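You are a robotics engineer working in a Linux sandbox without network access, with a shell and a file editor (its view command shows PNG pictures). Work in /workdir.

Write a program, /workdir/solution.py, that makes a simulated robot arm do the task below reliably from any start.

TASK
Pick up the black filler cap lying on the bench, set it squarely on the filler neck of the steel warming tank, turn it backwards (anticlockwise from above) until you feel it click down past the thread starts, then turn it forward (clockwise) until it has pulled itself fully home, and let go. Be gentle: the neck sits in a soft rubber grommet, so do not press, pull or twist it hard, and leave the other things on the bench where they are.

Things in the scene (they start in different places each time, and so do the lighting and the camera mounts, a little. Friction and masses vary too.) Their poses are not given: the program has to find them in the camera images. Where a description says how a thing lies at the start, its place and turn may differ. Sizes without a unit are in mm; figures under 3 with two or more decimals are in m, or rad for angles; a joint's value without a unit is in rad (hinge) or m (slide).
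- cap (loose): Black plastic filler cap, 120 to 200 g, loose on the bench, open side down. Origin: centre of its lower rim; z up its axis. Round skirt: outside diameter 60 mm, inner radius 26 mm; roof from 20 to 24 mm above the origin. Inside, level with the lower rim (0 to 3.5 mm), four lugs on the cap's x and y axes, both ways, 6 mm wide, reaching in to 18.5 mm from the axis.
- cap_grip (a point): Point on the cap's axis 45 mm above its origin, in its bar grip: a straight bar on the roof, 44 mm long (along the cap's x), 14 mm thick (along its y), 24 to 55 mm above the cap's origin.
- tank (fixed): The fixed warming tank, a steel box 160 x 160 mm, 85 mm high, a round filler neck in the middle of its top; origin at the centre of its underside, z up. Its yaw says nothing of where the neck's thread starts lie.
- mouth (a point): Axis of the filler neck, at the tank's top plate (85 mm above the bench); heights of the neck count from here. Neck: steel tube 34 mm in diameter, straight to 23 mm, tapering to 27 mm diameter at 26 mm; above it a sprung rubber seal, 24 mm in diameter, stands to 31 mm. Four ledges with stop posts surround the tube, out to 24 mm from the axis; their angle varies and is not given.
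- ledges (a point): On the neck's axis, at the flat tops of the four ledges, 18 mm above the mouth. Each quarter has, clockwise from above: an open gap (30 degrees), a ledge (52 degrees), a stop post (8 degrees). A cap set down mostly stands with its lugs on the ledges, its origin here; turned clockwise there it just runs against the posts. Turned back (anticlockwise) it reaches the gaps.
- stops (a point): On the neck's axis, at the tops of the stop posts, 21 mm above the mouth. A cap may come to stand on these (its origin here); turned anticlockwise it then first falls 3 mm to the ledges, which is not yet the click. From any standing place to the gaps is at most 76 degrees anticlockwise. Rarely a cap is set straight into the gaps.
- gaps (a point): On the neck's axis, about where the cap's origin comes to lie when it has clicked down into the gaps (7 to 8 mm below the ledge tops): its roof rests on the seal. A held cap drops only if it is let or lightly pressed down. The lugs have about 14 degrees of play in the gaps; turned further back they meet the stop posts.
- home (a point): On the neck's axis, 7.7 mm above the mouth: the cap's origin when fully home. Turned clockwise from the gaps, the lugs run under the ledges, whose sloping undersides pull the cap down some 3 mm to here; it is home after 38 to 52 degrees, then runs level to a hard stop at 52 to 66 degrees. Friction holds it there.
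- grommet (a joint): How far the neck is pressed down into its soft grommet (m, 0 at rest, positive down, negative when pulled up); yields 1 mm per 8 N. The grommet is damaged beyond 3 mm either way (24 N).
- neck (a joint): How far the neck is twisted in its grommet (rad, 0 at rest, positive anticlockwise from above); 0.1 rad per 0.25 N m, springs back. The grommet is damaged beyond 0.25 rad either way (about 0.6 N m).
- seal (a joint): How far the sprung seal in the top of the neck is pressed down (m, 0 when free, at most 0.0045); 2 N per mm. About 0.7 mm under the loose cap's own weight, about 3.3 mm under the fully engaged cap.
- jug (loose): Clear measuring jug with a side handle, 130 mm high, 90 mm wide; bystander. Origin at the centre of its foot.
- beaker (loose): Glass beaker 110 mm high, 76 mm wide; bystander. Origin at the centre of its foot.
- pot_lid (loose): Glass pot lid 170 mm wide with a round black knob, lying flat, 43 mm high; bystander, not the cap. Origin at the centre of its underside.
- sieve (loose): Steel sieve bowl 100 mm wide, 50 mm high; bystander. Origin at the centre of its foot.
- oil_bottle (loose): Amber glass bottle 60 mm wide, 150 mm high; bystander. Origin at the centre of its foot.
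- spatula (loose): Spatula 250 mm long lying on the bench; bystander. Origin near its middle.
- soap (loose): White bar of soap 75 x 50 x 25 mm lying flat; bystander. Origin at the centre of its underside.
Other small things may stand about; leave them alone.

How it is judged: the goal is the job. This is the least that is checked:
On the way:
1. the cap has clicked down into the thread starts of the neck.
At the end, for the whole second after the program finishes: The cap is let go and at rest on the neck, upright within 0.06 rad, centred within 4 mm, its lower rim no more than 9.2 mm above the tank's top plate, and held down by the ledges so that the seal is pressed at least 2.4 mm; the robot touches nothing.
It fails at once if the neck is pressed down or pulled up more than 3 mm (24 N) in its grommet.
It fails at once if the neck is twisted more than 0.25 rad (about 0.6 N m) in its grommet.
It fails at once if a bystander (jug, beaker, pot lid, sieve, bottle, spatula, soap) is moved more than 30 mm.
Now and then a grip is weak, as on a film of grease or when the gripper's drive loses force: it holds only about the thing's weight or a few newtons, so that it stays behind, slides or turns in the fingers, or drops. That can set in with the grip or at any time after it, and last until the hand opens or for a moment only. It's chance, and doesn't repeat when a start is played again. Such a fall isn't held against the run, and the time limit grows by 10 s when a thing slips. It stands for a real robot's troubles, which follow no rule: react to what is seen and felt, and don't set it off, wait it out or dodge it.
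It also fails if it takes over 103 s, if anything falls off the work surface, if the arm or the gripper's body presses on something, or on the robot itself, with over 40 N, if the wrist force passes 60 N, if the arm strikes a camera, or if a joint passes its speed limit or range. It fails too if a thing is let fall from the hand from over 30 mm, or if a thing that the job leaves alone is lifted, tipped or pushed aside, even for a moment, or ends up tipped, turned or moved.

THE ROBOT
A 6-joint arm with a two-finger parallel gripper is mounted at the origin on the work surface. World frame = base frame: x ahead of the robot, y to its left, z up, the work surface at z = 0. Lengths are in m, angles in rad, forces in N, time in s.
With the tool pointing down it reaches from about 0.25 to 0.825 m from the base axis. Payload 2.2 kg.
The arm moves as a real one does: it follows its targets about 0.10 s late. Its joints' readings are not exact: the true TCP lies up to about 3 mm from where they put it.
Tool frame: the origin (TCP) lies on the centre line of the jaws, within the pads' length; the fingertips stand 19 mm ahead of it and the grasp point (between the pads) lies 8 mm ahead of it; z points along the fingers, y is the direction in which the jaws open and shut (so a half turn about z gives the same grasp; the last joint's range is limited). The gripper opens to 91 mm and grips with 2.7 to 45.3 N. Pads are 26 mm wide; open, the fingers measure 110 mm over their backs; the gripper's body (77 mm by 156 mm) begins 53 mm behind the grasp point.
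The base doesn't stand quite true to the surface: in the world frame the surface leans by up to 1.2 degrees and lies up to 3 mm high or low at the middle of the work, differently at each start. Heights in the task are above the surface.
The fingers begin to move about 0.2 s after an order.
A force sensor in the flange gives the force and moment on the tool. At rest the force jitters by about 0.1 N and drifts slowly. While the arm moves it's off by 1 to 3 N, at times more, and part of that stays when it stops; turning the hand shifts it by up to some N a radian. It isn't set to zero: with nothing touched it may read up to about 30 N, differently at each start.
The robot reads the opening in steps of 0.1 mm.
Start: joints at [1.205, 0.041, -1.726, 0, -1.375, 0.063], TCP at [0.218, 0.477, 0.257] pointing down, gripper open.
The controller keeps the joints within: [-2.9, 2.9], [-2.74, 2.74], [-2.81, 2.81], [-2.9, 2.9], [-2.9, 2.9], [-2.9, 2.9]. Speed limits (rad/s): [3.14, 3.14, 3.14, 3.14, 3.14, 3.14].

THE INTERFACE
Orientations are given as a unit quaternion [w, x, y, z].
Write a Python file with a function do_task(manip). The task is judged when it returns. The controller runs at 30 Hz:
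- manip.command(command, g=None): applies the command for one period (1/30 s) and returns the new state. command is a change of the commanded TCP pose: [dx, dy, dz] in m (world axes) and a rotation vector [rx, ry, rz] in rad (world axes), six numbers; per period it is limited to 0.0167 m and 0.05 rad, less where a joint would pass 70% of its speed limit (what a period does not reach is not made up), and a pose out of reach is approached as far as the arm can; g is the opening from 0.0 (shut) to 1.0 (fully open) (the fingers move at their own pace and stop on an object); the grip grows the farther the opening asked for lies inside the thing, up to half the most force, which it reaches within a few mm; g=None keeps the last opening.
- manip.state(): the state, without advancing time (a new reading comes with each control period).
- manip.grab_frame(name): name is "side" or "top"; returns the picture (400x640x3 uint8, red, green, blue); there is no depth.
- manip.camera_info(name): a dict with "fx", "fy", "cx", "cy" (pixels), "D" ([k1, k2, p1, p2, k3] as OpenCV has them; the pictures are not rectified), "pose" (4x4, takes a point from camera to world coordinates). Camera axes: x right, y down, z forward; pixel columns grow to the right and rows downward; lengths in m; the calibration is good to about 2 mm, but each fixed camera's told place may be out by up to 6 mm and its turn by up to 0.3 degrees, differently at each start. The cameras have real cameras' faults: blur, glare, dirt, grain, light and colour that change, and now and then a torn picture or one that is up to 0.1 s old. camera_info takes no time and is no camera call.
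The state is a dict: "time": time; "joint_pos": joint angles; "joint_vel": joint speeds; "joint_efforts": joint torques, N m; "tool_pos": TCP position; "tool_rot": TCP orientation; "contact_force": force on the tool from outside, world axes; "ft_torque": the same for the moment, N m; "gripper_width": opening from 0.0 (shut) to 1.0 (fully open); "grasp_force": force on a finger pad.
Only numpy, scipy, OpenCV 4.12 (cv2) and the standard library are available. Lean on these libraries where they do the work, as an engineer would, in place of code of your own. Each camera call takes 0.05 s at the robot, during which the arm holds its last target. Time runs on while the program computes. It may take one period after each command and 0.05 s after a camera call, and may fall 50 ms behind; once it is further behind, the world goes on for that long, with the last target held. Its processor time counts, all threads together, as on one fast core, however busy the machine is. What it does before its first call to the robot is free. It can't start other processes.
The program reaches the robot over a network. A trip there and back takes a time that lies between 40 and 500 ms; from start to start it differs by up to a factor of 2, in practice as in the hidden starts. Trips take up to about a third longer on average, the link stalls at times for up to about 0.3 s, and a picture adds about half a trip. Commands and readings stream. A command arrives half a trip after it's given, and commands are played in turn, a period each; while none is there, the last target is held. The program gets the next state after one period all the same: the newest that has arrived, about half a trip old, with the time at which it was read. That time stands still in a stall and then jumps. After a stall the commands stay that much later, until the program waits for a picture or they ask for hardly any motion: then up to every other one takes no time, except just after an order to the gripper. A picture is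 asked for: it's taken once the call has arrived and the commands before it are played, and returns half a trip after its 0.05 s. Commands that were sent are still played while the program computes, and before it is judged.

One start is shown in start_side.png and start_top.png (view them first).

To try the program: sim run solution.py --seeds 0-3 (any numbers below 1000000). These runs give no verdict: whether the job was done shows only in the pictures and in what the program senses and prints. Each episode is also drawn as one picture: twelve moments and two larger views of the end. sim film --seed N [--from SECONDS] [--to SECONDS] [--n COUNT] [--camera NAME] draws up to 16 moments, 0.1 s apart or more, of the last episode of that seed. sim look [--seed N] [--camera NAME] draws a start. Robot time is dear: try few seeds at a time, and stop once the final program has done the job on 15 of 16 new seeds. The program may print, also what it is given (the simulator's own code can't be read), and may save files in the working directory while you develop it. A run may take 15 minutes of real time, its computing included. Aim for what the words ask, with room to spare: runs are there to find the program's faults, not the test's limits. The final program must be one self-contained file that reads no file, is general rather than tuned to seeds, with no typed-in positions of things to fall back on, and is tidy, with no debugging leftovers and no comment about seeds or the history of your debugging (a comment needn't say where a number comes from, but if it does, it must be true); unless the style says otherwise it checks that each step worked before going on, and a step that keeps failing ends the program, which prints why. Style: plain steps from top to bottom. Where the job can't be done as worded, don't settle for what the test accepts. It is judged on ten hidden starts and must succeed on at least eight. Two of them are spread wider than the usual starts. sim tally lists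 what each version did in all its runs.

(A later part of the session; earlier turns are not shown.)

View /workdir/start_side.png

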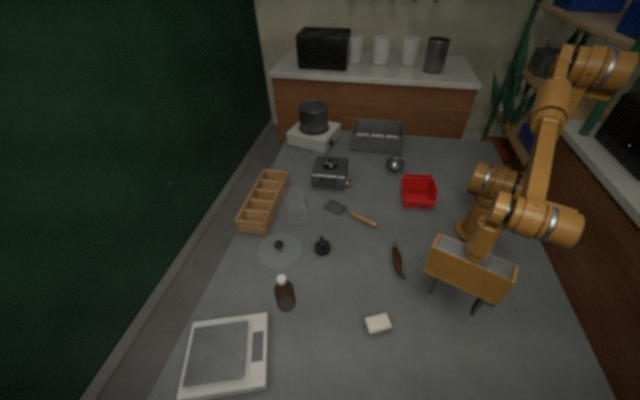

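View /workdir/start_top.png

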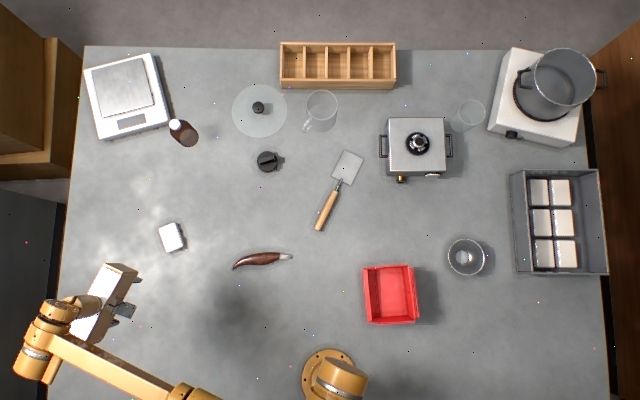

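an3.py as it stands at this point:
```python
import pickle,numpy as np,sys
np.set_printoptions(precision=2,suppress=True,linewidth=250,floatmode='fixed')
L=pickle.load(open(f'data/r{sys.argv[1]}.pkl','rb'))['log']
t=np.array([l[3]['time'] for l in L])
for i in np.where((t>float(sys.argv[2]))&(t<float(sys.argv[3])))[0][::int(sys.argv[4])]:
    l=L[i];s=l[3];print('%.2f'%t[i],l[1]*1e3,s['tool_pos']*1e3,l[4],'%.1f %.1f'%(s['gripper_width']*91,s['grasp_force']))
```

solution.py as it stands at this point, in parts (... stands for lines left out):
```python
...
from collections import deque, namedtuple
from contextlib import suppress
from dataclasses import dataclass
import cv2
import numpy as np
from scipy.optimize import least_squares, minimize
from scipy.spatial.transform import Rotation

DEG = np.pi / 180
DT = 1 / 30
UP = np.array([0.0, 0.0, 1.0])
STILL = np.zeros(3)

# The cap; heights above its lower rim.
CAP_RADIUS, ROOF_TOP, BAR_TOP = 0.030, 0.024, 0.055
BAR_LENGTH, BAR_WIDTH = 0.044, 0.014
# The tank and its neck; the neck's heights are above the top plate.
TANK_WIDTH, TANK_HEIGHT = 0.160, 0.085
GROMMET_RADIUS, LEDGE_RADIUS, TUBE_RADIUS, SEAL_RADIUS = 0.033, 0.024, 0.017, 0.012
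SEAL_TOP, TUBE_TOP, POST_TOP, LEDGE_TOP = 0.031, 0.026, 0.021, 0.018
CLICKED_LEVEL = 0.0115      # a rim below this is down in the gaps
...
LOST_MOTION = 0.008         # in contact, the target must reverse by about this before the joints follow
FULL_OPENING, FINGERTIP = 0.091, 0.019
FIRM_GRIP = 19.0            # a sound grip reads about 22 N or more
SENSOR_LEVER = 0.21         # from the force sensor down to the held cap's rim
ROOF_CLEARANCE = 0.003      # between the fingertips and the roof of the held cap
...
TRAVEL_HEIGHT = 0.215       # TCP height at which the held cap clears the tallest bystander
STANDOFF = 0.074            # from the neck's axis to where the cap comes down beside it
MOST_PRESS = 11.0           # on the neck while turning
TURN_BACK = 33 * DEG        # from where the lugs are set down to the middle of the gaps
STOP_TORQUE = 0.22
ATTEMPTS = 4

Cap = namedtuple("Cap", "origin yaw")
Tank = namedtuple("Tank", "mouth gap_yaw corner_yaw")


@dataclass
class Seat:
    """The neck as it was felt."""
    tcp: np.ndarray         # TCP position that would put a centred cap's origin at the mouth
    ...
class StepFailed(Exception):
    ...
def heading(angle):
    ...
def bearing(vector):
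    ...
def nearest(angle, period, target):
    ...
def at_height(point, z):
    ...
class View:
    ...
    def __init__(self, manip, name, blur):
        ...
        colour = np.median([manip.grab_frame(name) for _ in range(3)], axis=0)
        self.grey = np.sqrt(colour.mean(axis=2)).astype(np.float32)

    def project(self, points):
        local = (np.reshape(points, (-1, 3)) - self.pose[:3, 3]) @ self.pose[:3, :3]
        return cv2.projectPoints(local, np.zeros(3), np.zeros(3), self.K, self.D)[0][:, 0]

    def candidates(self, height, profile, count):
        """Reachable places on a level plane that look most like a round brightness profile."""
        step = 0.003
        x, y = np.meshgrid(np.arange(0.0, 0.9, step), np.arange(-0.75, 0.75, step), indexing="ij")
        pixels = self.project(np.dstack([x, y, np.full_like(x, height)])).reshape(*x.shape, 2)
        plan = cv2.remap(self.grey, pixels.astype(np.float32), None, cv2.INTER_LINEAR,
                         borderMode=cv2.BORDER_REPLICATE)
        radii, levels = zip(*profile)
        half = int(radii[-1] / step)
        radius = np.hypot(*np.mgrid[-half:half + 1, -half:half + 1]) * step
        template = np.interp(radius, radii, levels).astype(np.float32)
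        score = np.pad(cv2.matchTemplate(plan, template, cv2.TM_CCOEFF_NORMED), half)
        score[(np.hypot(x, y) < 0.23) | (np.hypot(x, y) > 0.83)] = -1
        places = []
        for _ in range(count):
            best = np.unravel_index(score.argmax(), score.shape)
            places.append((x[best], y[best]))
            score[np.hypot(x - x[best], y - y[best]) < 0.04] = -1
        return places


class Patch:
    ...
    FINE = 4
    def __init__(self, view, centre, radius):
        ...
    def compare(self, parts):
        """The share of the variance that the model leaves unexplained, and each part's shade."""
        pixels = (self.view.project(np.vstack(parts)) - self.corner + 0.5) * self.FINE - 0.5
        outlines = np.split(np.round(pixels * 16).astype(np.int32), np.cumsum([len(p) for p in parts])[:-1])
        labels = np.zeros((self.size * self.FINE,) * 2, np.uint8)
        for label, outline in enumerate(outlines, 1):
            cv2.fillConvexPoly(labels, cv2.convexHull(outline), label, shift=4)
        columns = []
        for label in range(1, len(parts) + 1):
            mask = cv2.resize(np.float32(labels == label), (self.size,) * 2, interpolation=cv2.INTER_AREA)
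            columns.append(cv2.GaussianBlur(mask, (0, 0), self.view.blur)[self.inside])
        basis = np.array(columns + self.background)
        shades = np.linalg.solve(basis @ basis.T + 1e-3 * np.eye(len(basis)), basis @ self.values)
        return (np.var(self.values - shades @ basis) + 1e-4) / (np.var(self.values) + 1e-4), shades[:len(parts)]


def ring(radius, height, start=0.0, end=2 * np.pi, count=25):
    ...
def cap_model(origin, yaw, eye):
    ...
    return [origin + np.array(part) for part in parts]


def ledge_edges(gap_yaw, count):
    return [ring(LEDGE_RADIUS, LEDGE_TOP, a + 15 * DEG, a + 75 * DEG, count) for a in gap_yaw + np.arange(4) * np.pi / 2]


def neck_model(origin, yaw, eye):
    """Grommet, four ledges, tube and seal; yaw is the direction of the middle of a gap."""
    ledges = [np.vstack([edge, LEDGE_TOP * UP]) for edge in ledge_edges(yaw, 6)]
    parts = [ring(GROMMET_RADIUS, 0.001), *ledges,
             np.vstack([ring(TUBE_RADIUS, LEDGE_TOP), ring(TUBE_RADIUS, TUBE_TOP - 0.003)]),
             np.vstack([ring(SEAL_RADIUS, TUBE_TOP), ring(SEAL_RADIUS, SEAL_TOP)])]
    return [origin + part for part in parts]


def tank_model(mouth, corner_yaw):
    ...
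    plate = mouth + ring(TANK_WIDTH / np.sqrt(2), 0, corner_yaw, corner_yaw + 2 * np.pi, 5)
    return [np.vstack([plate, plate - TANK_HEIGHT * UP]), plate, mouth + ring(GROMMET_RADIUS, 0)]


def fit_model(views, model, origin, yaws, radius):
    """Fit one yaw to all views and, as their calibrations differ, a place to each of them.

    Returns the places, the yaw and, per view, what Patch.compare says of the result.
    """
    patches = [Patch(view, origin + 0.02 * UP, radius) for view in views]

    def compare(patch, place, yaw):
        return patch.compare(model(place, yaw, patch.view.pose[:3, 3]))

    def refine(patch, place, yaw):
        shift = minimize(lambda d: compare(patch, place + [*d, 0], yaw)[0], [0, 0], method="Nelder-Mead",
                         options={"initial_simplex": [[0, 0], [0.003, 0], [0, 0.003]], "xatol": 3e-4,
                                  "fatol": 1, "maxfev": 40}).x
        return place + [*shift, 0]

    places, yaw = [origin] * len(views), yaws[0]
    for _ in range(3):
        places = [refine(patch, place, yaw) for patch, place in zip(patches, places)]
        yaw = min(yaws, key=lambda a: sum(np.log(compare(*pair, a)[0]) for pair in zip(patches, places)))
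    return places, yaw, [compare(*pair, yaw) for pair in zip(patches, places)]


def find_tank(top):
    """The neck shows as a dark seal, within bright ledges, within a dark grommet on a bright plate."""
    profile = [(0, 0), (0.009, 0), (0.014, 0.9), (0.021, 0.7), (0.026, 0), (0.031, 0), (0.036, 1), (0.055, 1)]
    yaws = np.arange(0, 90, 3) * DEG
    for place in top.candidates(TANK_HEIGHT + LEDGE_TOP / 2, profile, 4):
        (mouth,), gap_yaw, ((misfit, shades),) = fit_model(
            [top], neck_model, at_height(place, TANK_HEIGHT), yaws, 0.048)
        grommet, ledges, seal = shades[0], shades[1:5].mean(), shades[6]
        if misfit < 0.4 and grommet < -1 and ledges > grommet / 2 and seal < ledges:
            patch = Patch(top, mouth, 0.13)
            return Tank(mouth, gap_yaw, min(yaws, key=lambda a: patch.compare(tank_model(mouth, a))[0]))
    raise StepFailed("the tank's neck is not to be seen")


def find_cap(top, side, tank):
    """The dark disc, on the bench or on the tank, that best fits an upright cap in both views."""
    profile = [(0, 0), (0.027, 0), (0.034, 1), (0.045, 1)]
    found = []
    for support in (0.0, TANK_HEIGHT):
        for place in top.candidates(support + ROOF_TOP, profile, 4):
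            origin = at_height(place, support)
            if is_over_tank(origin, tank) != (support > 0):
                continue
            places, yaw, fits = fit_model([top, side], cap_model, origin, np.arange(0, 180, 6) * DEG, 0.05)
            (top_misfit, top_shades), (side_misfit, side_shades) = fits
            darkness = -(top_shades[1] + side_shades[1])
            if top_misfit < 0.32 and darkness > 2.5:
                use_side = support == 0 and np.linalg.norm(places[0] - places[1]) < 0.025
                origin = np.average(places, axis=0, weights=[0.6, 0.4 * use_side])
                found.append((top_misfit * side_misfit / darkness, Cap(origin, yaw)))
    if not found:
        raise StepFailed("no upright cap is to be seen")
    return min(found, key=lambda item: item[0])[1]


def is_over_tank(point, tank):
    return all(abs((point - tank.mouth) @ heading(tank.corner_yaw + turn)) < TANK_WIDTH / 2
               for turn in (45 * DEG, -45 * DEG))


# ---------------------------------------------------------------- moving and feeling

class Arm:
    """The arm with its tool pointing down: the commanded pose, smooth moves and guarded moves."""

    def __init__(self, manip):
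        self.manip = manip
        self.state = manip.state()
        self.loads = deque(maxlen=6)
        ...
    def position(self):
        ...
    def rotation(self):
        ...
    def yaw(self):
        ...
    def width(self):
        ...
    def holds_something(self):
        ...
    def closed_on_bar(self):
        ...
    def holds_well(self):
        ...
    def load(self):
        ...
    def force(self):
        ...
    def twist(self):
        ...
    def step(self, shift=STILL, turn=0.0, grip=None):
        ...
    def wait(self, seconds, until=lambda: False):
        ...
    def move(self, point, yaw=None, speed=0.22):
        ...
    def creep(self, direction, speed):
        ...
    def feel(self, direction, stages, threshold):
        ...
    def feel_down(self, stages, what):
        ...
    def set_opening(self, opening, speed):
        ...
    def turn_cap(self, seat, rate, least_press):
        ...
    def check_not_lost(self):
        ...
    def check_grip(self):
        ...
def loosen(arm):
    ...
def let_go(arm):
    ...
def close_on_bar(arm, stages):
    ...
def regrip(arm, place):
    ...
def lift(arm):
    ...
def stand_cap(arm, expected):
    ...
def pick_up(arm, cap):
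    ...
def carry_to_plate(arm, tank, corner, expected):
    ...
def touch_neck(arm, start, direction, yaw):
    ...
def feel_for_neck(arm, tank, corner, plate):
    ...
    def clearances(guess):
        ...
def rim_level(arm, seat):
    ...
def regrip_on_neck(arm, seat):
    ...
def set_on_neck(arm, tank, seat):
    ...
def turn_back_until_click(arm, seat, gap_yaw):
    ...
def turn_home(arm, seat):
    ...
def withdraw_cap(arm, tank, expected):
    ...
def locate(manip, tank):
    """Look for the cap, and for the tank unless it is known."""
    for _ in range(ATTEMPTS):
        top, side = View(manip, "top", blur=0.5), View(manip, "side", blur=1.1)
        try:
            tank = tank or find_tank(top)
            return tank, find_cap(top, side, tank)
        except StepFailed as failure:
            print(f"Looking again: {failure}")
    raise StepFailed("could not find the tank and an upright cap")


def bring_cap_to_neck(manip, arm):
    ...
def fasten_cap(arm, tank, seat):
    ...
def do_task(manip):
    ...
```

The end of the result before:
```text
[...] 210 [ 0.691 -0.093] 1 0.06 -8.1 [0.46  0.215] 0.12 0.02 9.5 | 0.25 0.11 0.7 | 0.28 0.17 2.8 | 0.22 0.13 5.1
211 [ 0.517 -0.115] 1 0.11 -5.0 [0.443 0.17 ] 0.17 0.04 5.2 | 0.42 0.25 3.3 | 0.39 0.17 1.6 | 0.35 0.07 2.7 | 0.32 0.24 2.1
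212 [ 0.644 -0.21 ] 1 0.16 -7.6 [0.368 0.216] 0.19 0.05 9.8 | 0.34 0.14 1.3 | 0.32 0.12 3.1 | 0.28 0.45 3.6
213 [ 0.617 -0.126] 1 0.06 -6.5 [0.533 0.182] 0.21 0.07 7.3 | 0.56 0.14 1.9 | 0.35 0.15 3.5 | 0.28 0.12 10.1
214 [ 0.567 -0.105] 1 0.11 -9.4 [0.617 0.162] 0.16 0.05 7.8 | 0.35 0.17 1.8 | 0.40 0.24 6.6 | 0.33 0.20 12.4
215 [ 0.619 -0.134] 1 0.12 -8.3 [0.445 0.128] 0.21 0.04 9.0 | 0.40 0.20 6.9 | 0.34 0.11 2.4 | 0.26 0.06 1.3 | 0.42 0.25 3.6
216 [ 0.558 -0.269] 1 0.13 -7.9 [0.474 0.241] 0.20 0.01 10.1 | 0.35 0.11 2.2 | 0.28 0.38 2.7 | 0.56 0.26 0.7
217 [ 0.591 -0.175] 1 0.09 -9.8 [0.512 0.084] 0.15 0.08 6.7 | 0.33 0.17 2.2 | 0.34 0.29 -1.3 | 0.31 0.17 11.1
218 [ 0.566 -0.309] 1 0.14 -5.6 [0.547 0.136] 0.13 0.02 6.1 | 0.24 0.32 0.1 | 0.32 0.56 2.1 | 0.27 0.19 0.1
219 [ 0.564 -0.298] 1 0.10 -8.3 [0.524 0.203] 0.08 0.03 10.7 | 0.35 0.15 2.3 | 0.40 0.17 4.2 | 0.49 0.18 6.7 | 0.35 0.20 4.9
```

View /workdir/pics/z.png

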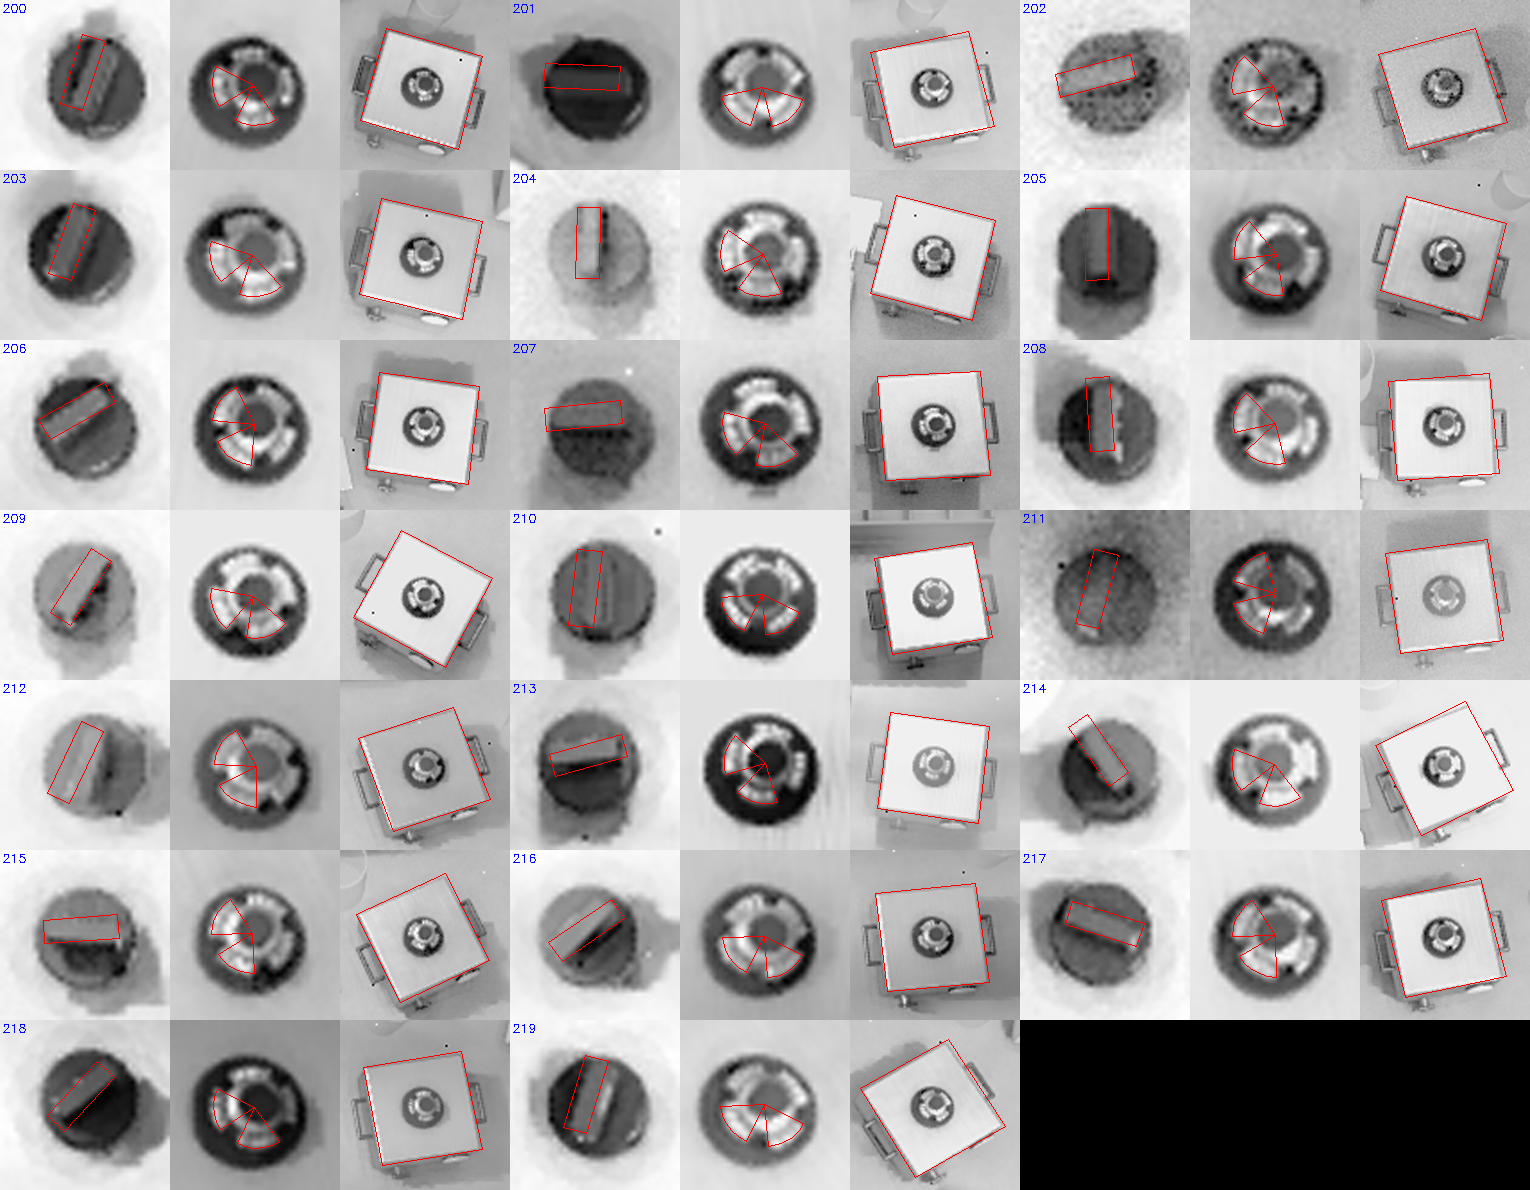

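```bash
cd /workdir; python3 - <<'E'
import pickle,numpy as np,cv2,v2
r=[]
for s,p in((1,[.547,-.089,.03]),(7,[.49,-.07,.1])):
    d=pickle.load(open(f'data/r{s}.pkl','rb'))
    for n in('top','side'):
        im=np.mean(d[n][3:6],0).astype(np.float32)
        c=cv2.getRectSubPix(im,(91,91),tuple(np.round(v2.proj(d['info'][n],np.array(p)))))
        c=cv2.resize(c,(390,390),interpolation=cv2.INTER_CUBIC)
        r.append((np.clip((c-c.min())/(c.max()-c.min()),0,1)**.7*255)[...,::-1].astype(np.uint8))
cv2.imwrite('pics/z.png',np.hstack(r))
E
cp data/r7.pkl data/drop7.pkl; cp data/r1.pkl data/drop1.pkl; cp data/r2.pkl data/drop2.pkl; cp data/r0.pkl data/drop0.pkl;  python3 an3.py 1 22 30 12
```

View /workdir/pics/z.png

```text
22.02 [497.09  -2.27 221.36] [448.95  70.22 225.74] [-0.88 -0.56 -0.19 -0.00  0.01 -0.03] 48.0 0.0
22.43 [535.37 -68.05 216.52] [502.62 -22.19 219.14] [-0.88 -0.61 -0.37 -0.01  0.00 -0.02] 48.0 0.0
22.82 [547.36 -88.65 214.33] [538.38 -76.91 216.38] [-0.97 -1.07  0.28 -0.01  0.00 -0.04] 48.0 0.0
23.23 [547.36 -88.65 130.41] [551.87 -88.86 210.54] [-0.11 -0.68  1.15  0.01 -0.00 -0.03] 48.0 0.0
23.62 [547.36 -88.65  83.00] [551.48 -88.83 112.32] [-1.53 -1.43 -0.14  0.01  0.02 -0.03] 48.0 0.0
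24.01 [547.36 -88.65  81.57] [548.96 -88.35  84.73] [-0.29  0.62  0.20 -0.01 -0.00  0.01] 48.0 0.0
24.43 [547.36 -88.65  74.97] [548.06 -88.26  81.71] [-0.71  0.24 -0.00  0.00 -0.00  0.02] 48.0 0.0
24.82 [547.36 -88.65  67.77] [547.63 -88.22  74.29] [-0.54  0.29  0.31  0.00 -0.01  0.01] 48.0 0.0
25.23 [547.36 -88.65  60.57] [547.54 -88.22  66.83] [-0.36  0.36  0.77  0.00 -0.01  0.02] 48.0 0.0
25.62 [547.36 -88.65  53.37] [547.56 -88.22  59.79] [-0.33  0.32  0.12 -0.00 -0.00  0.01] 48.0 0.0
26.02 [547.36 -88.65  50.37] [547.54 -88.22  52.59] [-0.15 -0.30  0.38  0.00 -0.01  0.00] 48.0 0.0
26.43 [547.36 -88.65  47.97] [547.78 -88.34  50.82] [-0.52 -0.38 -0.20  0.00  0.00  0.00] 48.0 0.0
26.80 [547.36 -88.65  45.57] [547.21 -88.52  48.11] [-0.57 -0.37  0.63  0.00 -0.01  0.01] 48.0 0.0
27.23 [547.36 -88.65  43.17] [547.57 -88.56  46.52] [-0.43 -0.19 -0.10 -0.01  0.01  0.01] 48.0 0.0
27.62 [547.36 -88.65  40.77] [547.17 -88.52  43.81] [-0.58  0.10  0.20  0.01  0.01  0.01] 48.0 0.0
28.02 [547.36 -88.65  38.37] [547.62 -88.56  41.76] [-0.32  0.70  0.49  0.00  0.00  0.01] 48.0 0.2
28.42 [547.36 -88.65  40.41] [548.60 -88.72  40.21] [ 0.85 -1.04  4.09 -0.25 -0.22  0.00] 48.0 2.2
28.82 [547.36 -88.65  43.77] [547.55 -88.61  39.18] [ 0.32 -0.16  3.63 -0.13 -0.17  0.01] 48.0 1.2
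29.22 [547.36 -88.65  43.58] [545.25 -88.32  44.45] [ 0.21  0.73 -0.23  0.00  0.00  0.01] 48.0 0.0
29.62 [547.36 -88.65  43.58] [546.36 -88.44  44.45] [-0.33  0.29  0.18 -0.00 -0.01  0.01] 41.5 0.0
```

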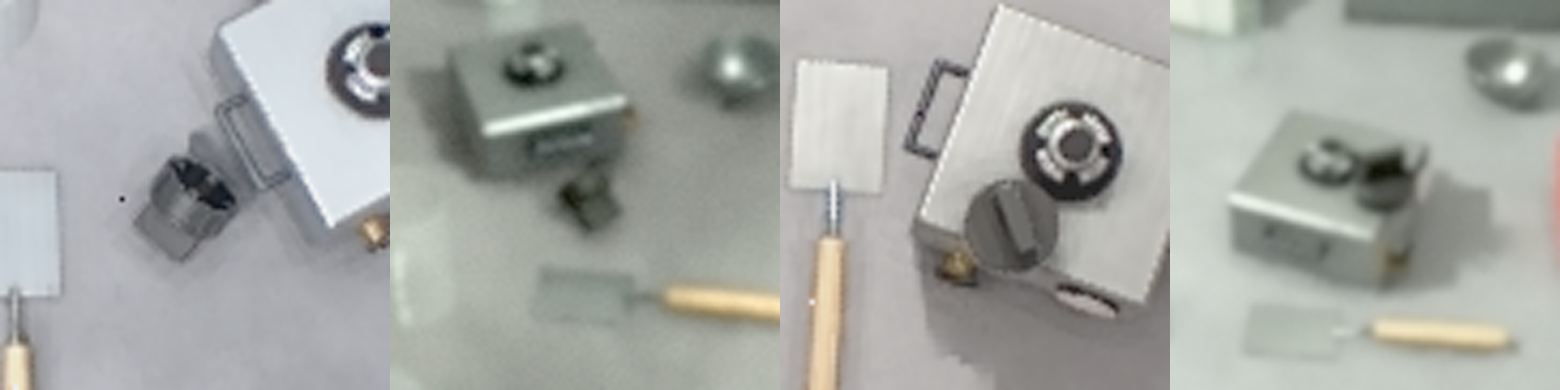

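```bash
cd /workdir; python3 - <<'E'
s=open('solution.py').read()
def rep(a,b):
    global s
    assert s.count(a)==1,(s.count(a),a)
    s=s.replace(a,b)
rep('''Tank = namedtuple(''','''Fit = namedtuple("Fit", "misfit shades areas")
Tank = namedtuple(''')
rep("leaves unexplained, and each part's shade.","leaves unexplained, and each part's shade and area.")
rep('''        return (np.var(self.values - shades @ basis) + 1e-4) / (np.var(self.values) + 1e-4), shades[:len(parts)]
''','''        misfit = (np.var(self.values - shades @ basis) + 1e-4) / (np.var(self.values) + 1e-4)
        return Fit(misfit, shades[:len(parts)], np.sum(columns, axis=1) + 1e-6)
''')
rep("per view, what Patch.compare says of the result.","per view, how well the result fits.")
rep('''        (mouth,), gap_yaw, ((misfit, shades),) = fit_model(
            [top], neck_model, at_height(place, TANK_HEIGHT), yaws, 0.048)
        grommet, ledges, seal = shades[0], shades[1:5].mean(), shades[6]
        if misfit <''','''        (mouth,), gap_yaw, (fit,) = fit_model([top], neck_model, at_height(place, TANK_HEIGHT), yaws, 0.048)
        grommet, ledges, seal = fit.shades[0], fit.shades[1:5].mean(), fit.shades[6]
        if fit.misfit <''')
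a=s.index("def find_cap");b=s.index("def is_over_tank")
s=s[:a]+'''def find_cap(top, side, tank):
    """The dark disc, on the bench or on the tank, that best fits an upright cap in both views."""
    scenery = tank_model(tank.mouth, tank.corner_yaw)[:2] + neck_model(tank.mouth, tank.gap_yaw)

    def cap_on_tank_model(origin, yaw, eye):
        return scenery + cap_model(origin, yaw, eye)

    def darkness(fit, on_tank):
        surround = fit.shades[1] if on_tank else 0.0
        return surround - np.average(fit.shades[-5:], weights=fit.areas[-5:])

    found = []
    for on_tank, model in ((False, cap_model), (True, cap_on_tank_model)):
        support = TANK_HEIGHT * on_tank
        for place in top.candidates(support + ROOF_TOP, [(0, 0), (0.027, 0), (0.034, 1), (0.045, 1)], 5):
            origin = at_height(place, support)
            if is_over_tank(origin, tank) != on_tank:
                continue
            places, yaw, fits = fit_model([top, side], model, origin, np.arange(0, 180, 6) * DEG, 0.05)
            dark = [darkness(fit, on_tank) for fit in fits]
            if fits[0].misfit < 0.33 and min(dark) > 0.5 and sum(dark) > 3:
                use_side = not on_tank and np.linalg.norm(places[0] - places[1]) < 0.025
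                origin = np.average(places, axis=0, weights=[0.6, 0.4 * use_side])
                found.append((fits[0].misfit * fits[1].misfit / np.prod(dark), Cap(origin, yaw)))
    if not found or min(cost for cost, _ in found) > 0.004:
        raise StepFailed("no upright cap is to be seen")
    return min(found, key=lambda item: item[0])[1]


'''+s[b:]
rep("def neck_model(origin, yaw, eye):","def neck_model(origin, yaw, eye=None):")
open('solution.py','w').write(s)
E
cat > tv3.py <<'E'
import solution as S, numpy as np, pickle, time
np.set_printoptions(precision=3,suppress=True)
class M:
    def __init__(s,f,o): s.d=pickle.load(open(f'data/{f}.pkl','rb')); s.k=0;s.o=o
    def camera_info(s,n): return s.d['info'][n]
    def grab_frame(s,n): s.k+=1; return s.d[n][s.k%3+s.o]
fm=S.fit_model;rec=[]
def f(*a):
    r=fm(*a);rec.append(r);return r
S.fit_model=f
for n in [f's{i}' for i in [*range(12),*range(200,220)]]+['drop0','drop1','drop2','drop7']:
    t=S.find_tank(S.View(M(n,0),'top',.5));m=M(n,3*n.startswith('d'));top=S.View(m,'top',.5);side=S.View(m,'side',1.1);rec.clear();t0=time.time()
    try:c=S.find_cap(top,side,t);c=(c.origin,round(c.yaw/S.DEG))
    except S.StepFailed:c='FAIL'
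    o=[]
    for r in rec:
        on=len(r[2][0].shades)>5;d=[(x.shades[1] if on else 0)-np.average(x.shades[-5:],weights=x.areas[-5:]) for x in r[2]]
        if min(d)>.5:o.append((1e3*r[2][0].misfit*r[2][1].misfit/np.prod(d),r[2][0].misfit,*d,'T'*on))
    print(n,c,'%.1fs'%(time.time()-t0),' | '.join('%.2f (%.2f %.1f %.1f)%s'%x for x in sorted(o)[:3]))
E
python3 tv3.py
```

```text
s0 (array([0.419, 0.332, 0.   ]), 96) 0.8s 1.08 (0.17 1.8 3.9) | 7.23 (0.46 2.3 2.6) | 8.74 (0.27 4.5 1.4)T
s1 (array([0.43 , 0.216, 0.   ]), 78) 0.9s 0.22 (0.12 4.3 3.8) | 8.34 (0.44 3.7 2.4) | 9.01 (0.22 4.6 0.9)T
s2 (array([0.496, 0.15 , 0.   ]), 12) 0.9s 0.12 (0.17 5.2 5.0) | 4.92 (0.39 5.2 3.2) | 9.22 (0.50 2.6 2.5)
s3 (array([0.512, 0.136, 0.   ]), 54) 0.7s 0.50 (0.16 4.8 4.5) | 10.42 (0.38 3.9 2.4) | 10.61 (0.36 2.5 1.7)
s4 (array([0.608, 0.096, 0.   ]), 138) 0.8s 0.12 (0.06 5.2 4.2) | 11.72 (0.44 3.4 3.5) | 17.75 (0.25 6.1 0.5)T
s5 (array([0.458, 0.195, 0.   ]), 162) 0.6s 0.08 (0.18 5.2 5.8) | 9.64 (0.41 3.8 2.7) | 11.92 (0.43 2.5 1.9)
s6 (array([0.47, 0.21, 0.  ]), 12) 0.9s 0.07 (0.08 5.4 4.6) | 4.98 (0.24 5.7 1.7)T | 18.60 (0.49 3.3 1.9)
s7 (array([0.555, 0.191, 0.   ]), 120) 0.8s 0.16 (0.09 6.2 5.2) | 2.89 (0.30 5.5 2.5)T | 7.09 (0.47 4.1 2.8)
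s8 (array([0.451, 0.136, 0.   ]), 138) 0.8s 0.27 (0.13 5.0 5.6) | 2.05 (0.32 4.2 2.6)T | 11.25 (0.44 3.0 3.0)
s9 (array([0.482, 0.137, 0.   ]), 18) 0.9s 0.21 (0.13 5.6 4.5) | 3.47 (0.22 4.1 1.7)T | 10.08 (0.39 4.3 3.1)
s10 (array([0.472, 0.289, 0.   ]), 36) 0.9s 0.22 (0.08 4.9 3.0) | 11.59 (0.24 4.9 0.8)T | 19.89 (0.41 4.1 1.4)
s11 (array([0.448, 0.131, 0.   ]), 6) 0.9s 0.32 (0.16 3.2 4.6) | 7.41 (0.34 3.5 1.6)T | 12.09 (0.53 1.7 2.8)
s200 (array([0.572, 0.113, 0.   ]), 162) 0.8s 0.16 (0.07 5.3 5.4) | 4.87 (0.21 5.7 1.1)T | 13.39 (0.48 3.2 2.7)
s201 (array([0.505, 0.288, 0.   ]), 84) 0.8s 0.13 (0.07 5.5 3.9) | 2.79 (0.21 5.1 1.6)T | 7.13 (0.44 4.3 3.3)
s202 (array([0.483, 0.281, 0.   ]), 102) 0.7s 0.16 (0.16 4.9 3.6) | 9.48 (0.51 2.4 2.4) | 13.06 (0.22 4.5 0.8)T
s203 (array([0.596, 0.3  , 0.   ]), 162) 0.9s 0.21 (0.05 5.5 4.8) | 2.99 (0.19 4.6 1.7)T | 23.71 (0.54 3.6 2.2)
s204 (array([0.627, 0.21 , 0.   ]), 0) 0.8s 0.40 (0.16 3.0 4.7) | 2.53 (0.25 6.4 1.9)T | 13.85 (0.47 4.2 3.4)
s205 (array([0.609, 0.214, 0.   ]), 0) 0.7s 0.24 (0.14 3.9 5.5) | 6.31 (0.40 3.5 4.4) | 17.40 (0.31 4.4 0.8)T
s206 (array([0.586, 0.257, 0.   ]), 120) 0.7s 0.38 (0.09 4.6 3.7) | 4.45 (0.19 5.1 1.6)T | 7.75 (0.41 3.5 2.5)
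s207 FAIL 0.9s 4.51 (0.25 4.6 1.9)T | 5.81 (0.13 4.9 0.5) | 26.05 (0.51 3.5 1.4)
s208 (array([0.57 , 0.165, 0.   ]), 6) 0.7s 0.31 (0.14 4.0 4.5) | 2.59 (0.25 6.6 1.5)T | 15.99 (0.58 2.8 2.0)
s209 (array([0.475, 0.106, 0.   ]), 150) 0.7s 0.19 (0.14 5.7 5.3) | 1.62 (0.26 7.1 2.0)T | 13.48 (0.48 2.3 2.4)
s210 (array([0.46 , 0.215, 0.   ]), 174) 0.7s 0.12 (0.12 4.5 5.3) | 2.23 (0.20 5.1 1.9)T | 9.74 (0.28 2.4 2.1)
s211 (array([0.443, 0.17 , 0.   ]), 168) 0.7s 0.99 (0.17 1.7 3.7) | 11.99 (0.19 3.1 1.0)T | 22.91 (0.35 1.5 0.7)
s212 (array([0.368, 0.216, 0.   ]), 156) 0.7s 0.50 (0.19 5.6 3.7) | 8.38 (0.39 5.0 2.6) | 9.73 (0.32 2.7 1.5)
s213 (array([0.533, 0.182, 0.   ]), 108) 0.7s 1.07 (0.21 3.5 4.1) | 2.25 (0.18 4.1 1.7)T | 32.37 (0.40 2.2 1.5)
s214 (array([0.617, 0.162, 0.   ]), 36) 0.8s 0.36 (0.16 4.7 4.6) | 3.08 (0.24 5.4 3.3)T | 9.65 (0.40 3.9 2.5)
s215 (array([0.445, 0.128, 0.   ]), 90) 0.9s 0.42 (0.21 4.6 4.4) | 8.17 (0.40 4.5 2.2) | 8.42 (0.25 4.4 1.1)T
s216 (array([0.474, 0.241, 0.   ]), 126) 0.7s 0.12 (0.20 5.6 4.4) | 11.59 (0.35 2.3 1.5) | 12.89 (0.47 3.7 2.2)
s217 (array([0.512, 0.084, 0.   ]), 72) 0.8s 0.83 (0.15 4.3 3.3) | 5.37 (0.26 5.7 1.4)T | 20.47 (0.33 2.2 1.2)
s218 (array([0.547, 0.136, 0.   ]), 138) 0.8s 0.29 (0.13 3.6 2.5) | 25.75 (0.30 2.5 1.5)
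s219 (array([0.524, 0.203, 0.   ]), 162) 0.8s 0.11 (0.08 5.1 5.0) | 4.69 (0.22 4.8 1.9)T | 8.05 (0.49 3.8 2.9)
drop0 (array([0.365, 0.302, 0.   ]), 102) 0.8s 0.28 (0.06 1.6 3.9) | 7.68 (0.47 2.3 2.7) | 8.67 (0.27 4.5 1.4)T
drop1 FAIL 0.9s 5.94 (0.27 3.8 1.9) | 8.33 (0.44 3.7 2.4) | 9.00 (0.23 4.6 0.9)T
drop2 (array([ 0.49 , -0.135,  0.085]), 138) 0.8s 1.25 (0.19 5.2 2.5)T | 5.05 (0.39 5.2 3.2) | 9.27 (0.50 2.6 2.5)
drop7 FAIL 0.7s 7.73 (0.47 4.1 2.9) | 12.27 (0.38 2.5 2.2) | 17.96 (0.43 2.4 2.8)
```

```bash
cd /workdir; python3 - <<'E'
s=open('solution.py').read()
def rep(a,b):
    global s
    assert s.count(a)==1,(s.count(a),a)
    s=s.replace(a,b)
rep("def candidates(self, height, profile, count):","def candidates(self, height, profile, count, allowed=None):")
rep('''        pixels = self.project(np.dstack([x, y, np.full_like(x, height)])).reshape(*x.shape, 2)
''','''        grid = np.dstack([x, y, np.full_like(x, height)])
        pixels = self.project(grid).reshape(*x.shape, 2)
''')
rep('''        places = []
''','''        if allowed:
            score[~allowed(grid)] = -1
        places = []
''')
a=s.index("def find_tank");b=s.index("# ---------------------------------------------------------------- moving")
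s=s[:a]+'''def fit_neck(top, place):
    """The mouth and the direction of a gap, or None if no bare neck shows at this place."""
    (mouth,), gap_yaw, (fit,) = fit_model([top], neck_model, at_height(place, TANK_HEIGHT), QUARTER_TURN, 0.048)
    grommet, ledges, seal = fit.shades[0], fit.shades[1:5].mean(), fit.shades[6]
    if fit.misfit < 0.4 and grommet < -1 and ledges > grommet / 2 and seal < ledges:
        return mouth, gap_yaw
    return None


def find_tank(top):
    """The neck shows as a dark seal, within bright ledges, within a dark grommet on a bright plate."""
    profile = [(0, 0), (0.009, 0), (0.014, 0.9), (0.021, 0.7), (0.026, 0), (0.031, 0), (0.036, 1), (0.055, 1)]
    for place in top.candidates(TANK_HEIGHT + LEDGE_TOP / 2, profile, 4):
        neck = fit_neck(top, place)
        if neck:
            mouth, gap_yaw = neck
            patch = Patch(top, mouth, 0.13)
            return Tank(mouth, gap_yaw, min(QUARTER_TURN, key=lambda a: patch.compare(tank_model(mouth, a)).misfit))
    raise StepFailed("the tank's neck is not to be seen")


def is_over_tank(points, tank):
    sides = np.array([heading(tank.corner_yaw + turn) for turn in (45 * DEG, -45 * DEG)])
    return np.abs((points - tank.mouth) @ sides.T).max(axis=-1) < TANK_WIDTH / 2


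def cap_sightings(top, side, tank, on_tank):
    """Dark discs on the bench or on the tank, each as (how badly it fits an upright cap, its pose)."""
    support = TANK_HEIGHT if on_tank else 0.0
    scenery = tank_model(tank.mouth, tank.corner_yaw)[:2] + neck_model(tank.mouth, tank.gap_yaw) if on_tank else []
    keep_out = 0.045 if on_tank and fit_neck(top, tank.mouth) else 0.0

    def allowed(points):
        off_neck = np.linalg.norm((points - tank.mouth)[..., :2], axis=-1) >= keep_out
        return (is_over_tank(points, tank) == on_tank) & off_neck

    def model(origin, yaw, eye):
        return scenery + cap_model(origin, yaw, eye)

    def darkness(fit):
        plate = fit.shades[1] if on_tank else 0.0
        return plate - np.average(fit.shades[len(scenery):], weights=fit.areas[len(scenery):])

    profile = [(0, 0), (0.027, 0), (0.034, 1), (0.045, 1)]
    for place in top.candidates(support + ROOF_TOP, profile, 2 if on_tank else 4, allowed):
        places, yaw, (top_fit, side_fit) = fit_model([top, side], model, at_height(place, support), HALF_TURN, 0.05)
        if darkness(top_fit) < 0.6:
            continue
        if not on_tank and darkness(side_fit) > 1.5 and np.linalg.norm(places[0] - places[1]) < 0.025:
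            origin = np.average(places, axis=0, weights=[0.6, 0.4])
        else:       # the side view is hidden or confused
            (origin,), yaw, _ = fit_model([top], model, places[0], HALF_TURN, 0.05)
        contrast = darkness(top_fit) + max(darkness(side_fit), 0.0)
        yield top_fit.misfit ** 2 * side_fit.misfit / contrast, Cap(origin, yaw)


def find_cap(top, side, tank, search_tank):
    sightings = list(cap_sightings(top, side, tank, on_tank=False))
    if search_tank:
        sightings += cap_sightings(top, side, tank, on_tank=True)
    cost, cap = min(sightings, key=lambda sighting: sighting[0], default=(np.inf, None))
    if cost > 0.002:
        raise StepFailed("no upright cap is to be seen")
    return cap


'''+s[b:]
rep("STILL = np.zeros(3)\n","STILL = np.zeros(3)\nQUARTER_TURN, HALF_TURN = np.arange(0, 90, 3) * DEG, np.arange(0, 180, 6) * DEG     # yaws to try\n")
rep('''    """Look for the cap, and for the tank unless it is known."""
''','''    """Look for tank and cap. If the tank is known, the cap has been lost and may stand on it."""
    search_tank = tank is not None
''')
rep("find_cap(top, side, tank)\n","find_cap(top, side, tank, search_tank)\n")
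open('solution.py','w').write(s)
E
cat > tv3.py <<'E'
import solution as S, numpy as np, pickle, time
np.set_printoptions(precision=3,suppress=True)
class M:
    def __init__(s,f,o): s.d=pickle.load(open(f'data/{f}.pkl','rb')); s.k=0;s.o=o
    def camera_info(s,n): return s.d['info'][n]
    def grab_frame(s,n): s.k+=1; return s.d[n][s.k%3+s.o]
for n in [f's{i}' for i in [*range(12),*range(200,220)]]+['drop0','drop1','drop2','drop7']:
    D=n.startswith('d')
    t=S.find_tank(S.View(M(n,0),'top',.5));m=M(n,3*D);top=S.View(m,'top',.5);side=S.View(m,'side',1.1)
    o=sorted([*S.cap_sightings(top,side,t,False),*(S.cap_sightings(top,side,t,True) if D else [])],key=lambda x:x[0])
    c=o[0][1];y=S.fit_model([top],S.cap_model,c.origin,S.HALF_TURN,.05)[1]
    print(n,c.origin,round(c.yaw/S.DEG),'top only',round(y/S.DEG),['%.2f'%(x[0]*1e3) for x in o])
E
python3 tv3.py
```

```text
s0 [0.419 0.332 0.   ] 96 top only 150 ['0.23', '4.11', '4.80', '24.21']
s1 [0.43  0.216 0.   ] 78 top only 78 ['0.05', '9.50']
s2 [0.496 0.15  0.   ] 12 top only 6 ['0.05', '3.77', '5.16', '26.66']
s3 [0.512 0.136 0.   ] 54 top only 54 ['0.19', '3.76', '6.91']
s4 [0.608 0.096 0.   ] 138 top only 132 ['0.02', '5.77', '9.04']
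s5 [0.458 0.195 0.   ] 162 top only 162 ['0.04', '5.44', '22.12']
s6 [0.47 0.21 0.  ] 12 top only 6 ['0.01', '5.17', '10.99', '43.31']
s7 [0.555 0.191 0.   ] 120 top only 120 ['0.04', '3.89', '5.59', '5.60']
s8 [0.451 0.136 0.   ] 138 top only 138 ['0.09', '5.73', '7.55']
s9 [0.482 0.137 0.   ] 18 top only 18 ['0.07', '7.15', '12.66', '18.31']
s10 [0.472 0.289 0.   ] 36 top only 36 ['0.03', '6.26', '8.62']
s11 [0.448 0.131 0.   ] 6 top only 0 ['0.10', '2.50', '6.67']
s200 [0.572 0.113 0.   ] 162 top only 156 ['0.03', '6.84', '9.31']
s201 [0.505 0.288 0.   ] 84 top only 84 ['0.02', '3.57', '4.17', '5.81']
s202 [0.483 0.281 0.   ] 102 top only 96 ['0.05', '5.83', '6.94', '10.58']
s203 [0.596 0.3   0.   ] 162 top only 156 ['0.03', '11.36', '14.15']
s204 [0.627 0.21  0.   ] 0 top only 0 ['0.12', '6.06', '12.23']
s205 [0.609 0.214 0.   ] 0 top only 6 ['0.07', '4.93', '11.91', '13.11']
s206 [0.586 0.257 0.   ] 120 top only 126 ['0.07', '4.66', '4.71', '7.17']
s207 [0.587 0.325 0.   ] 90 top only 96 ['0.35', '7.95', '12.45', '13.19']
s208 [0.57  0.165 0.   ] 6 top only 6 ['0.09', '8.61', '10.68', '14.13']
s209 [0.475 0.106 0.   ] 150 top only 156 ['0.07', '7.45', '9.71', '10.22']
s210 [0.46  0.215 0.   ] 174 top only 168 ['0.03', '3.09', '9.88']
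s211 [0.443 0.17  0.   ] 168 top only 144 ['0.19', '3.75', '9.76', '11.43']
s212 [0.368 0.216 0.   ] 156 top only 174 ['0.22', '2.99', '8.74', '11.08']
s213 [0.533 0.182 0.   ] 108 top only 102 ['0.41', '5.47', '11.53', '15.58']
s214 [0.617 0.162 0.   ] 36 top only 36 ['0.14', '5.69', '5.90', '40.41']
s215 [0.445 0.128 0.   ] 90 top only 78 ['0.20', '2.80', '3.25', '4.93']
s216 [0.474 0.241 0.   ] 126 top only 126 ['0.06', '3.66', '8.97', '65.94']
s217 [0.512 0.084 0.   ] 72 top only 66 ['0.23', '5.30', '15.77']
s218 [0.547 0.136 0.   ] 138 top only 126 ['0.06', '23.46', '23.98']
s219 [0.524 0.203 0.   ] 162 top only 162 ['0.02', '4.99', '5.81', '6.42']
drop0 [0.365 0.302 0.   ] 102 top only 108 ['0.02', '1.47', '2.18', '4.39', '4.73', '16.16']
drop1 [ 0.547 -0.089  0.   ] 48 top only 48 ['2.06', '2.78', '5.23', '8.70', '9.49']
drop2 [ 0.49  -0.135  0.085] 132 top only 132 ['0.39', '3.92', '5.47', '5.86', '9.17', '28.98']
drop7 [ 0.472 -0.096  0.085] 24 top only 78 ['0.13', '2.25', '5.44', '6.24', '7.74', '18.68']
```

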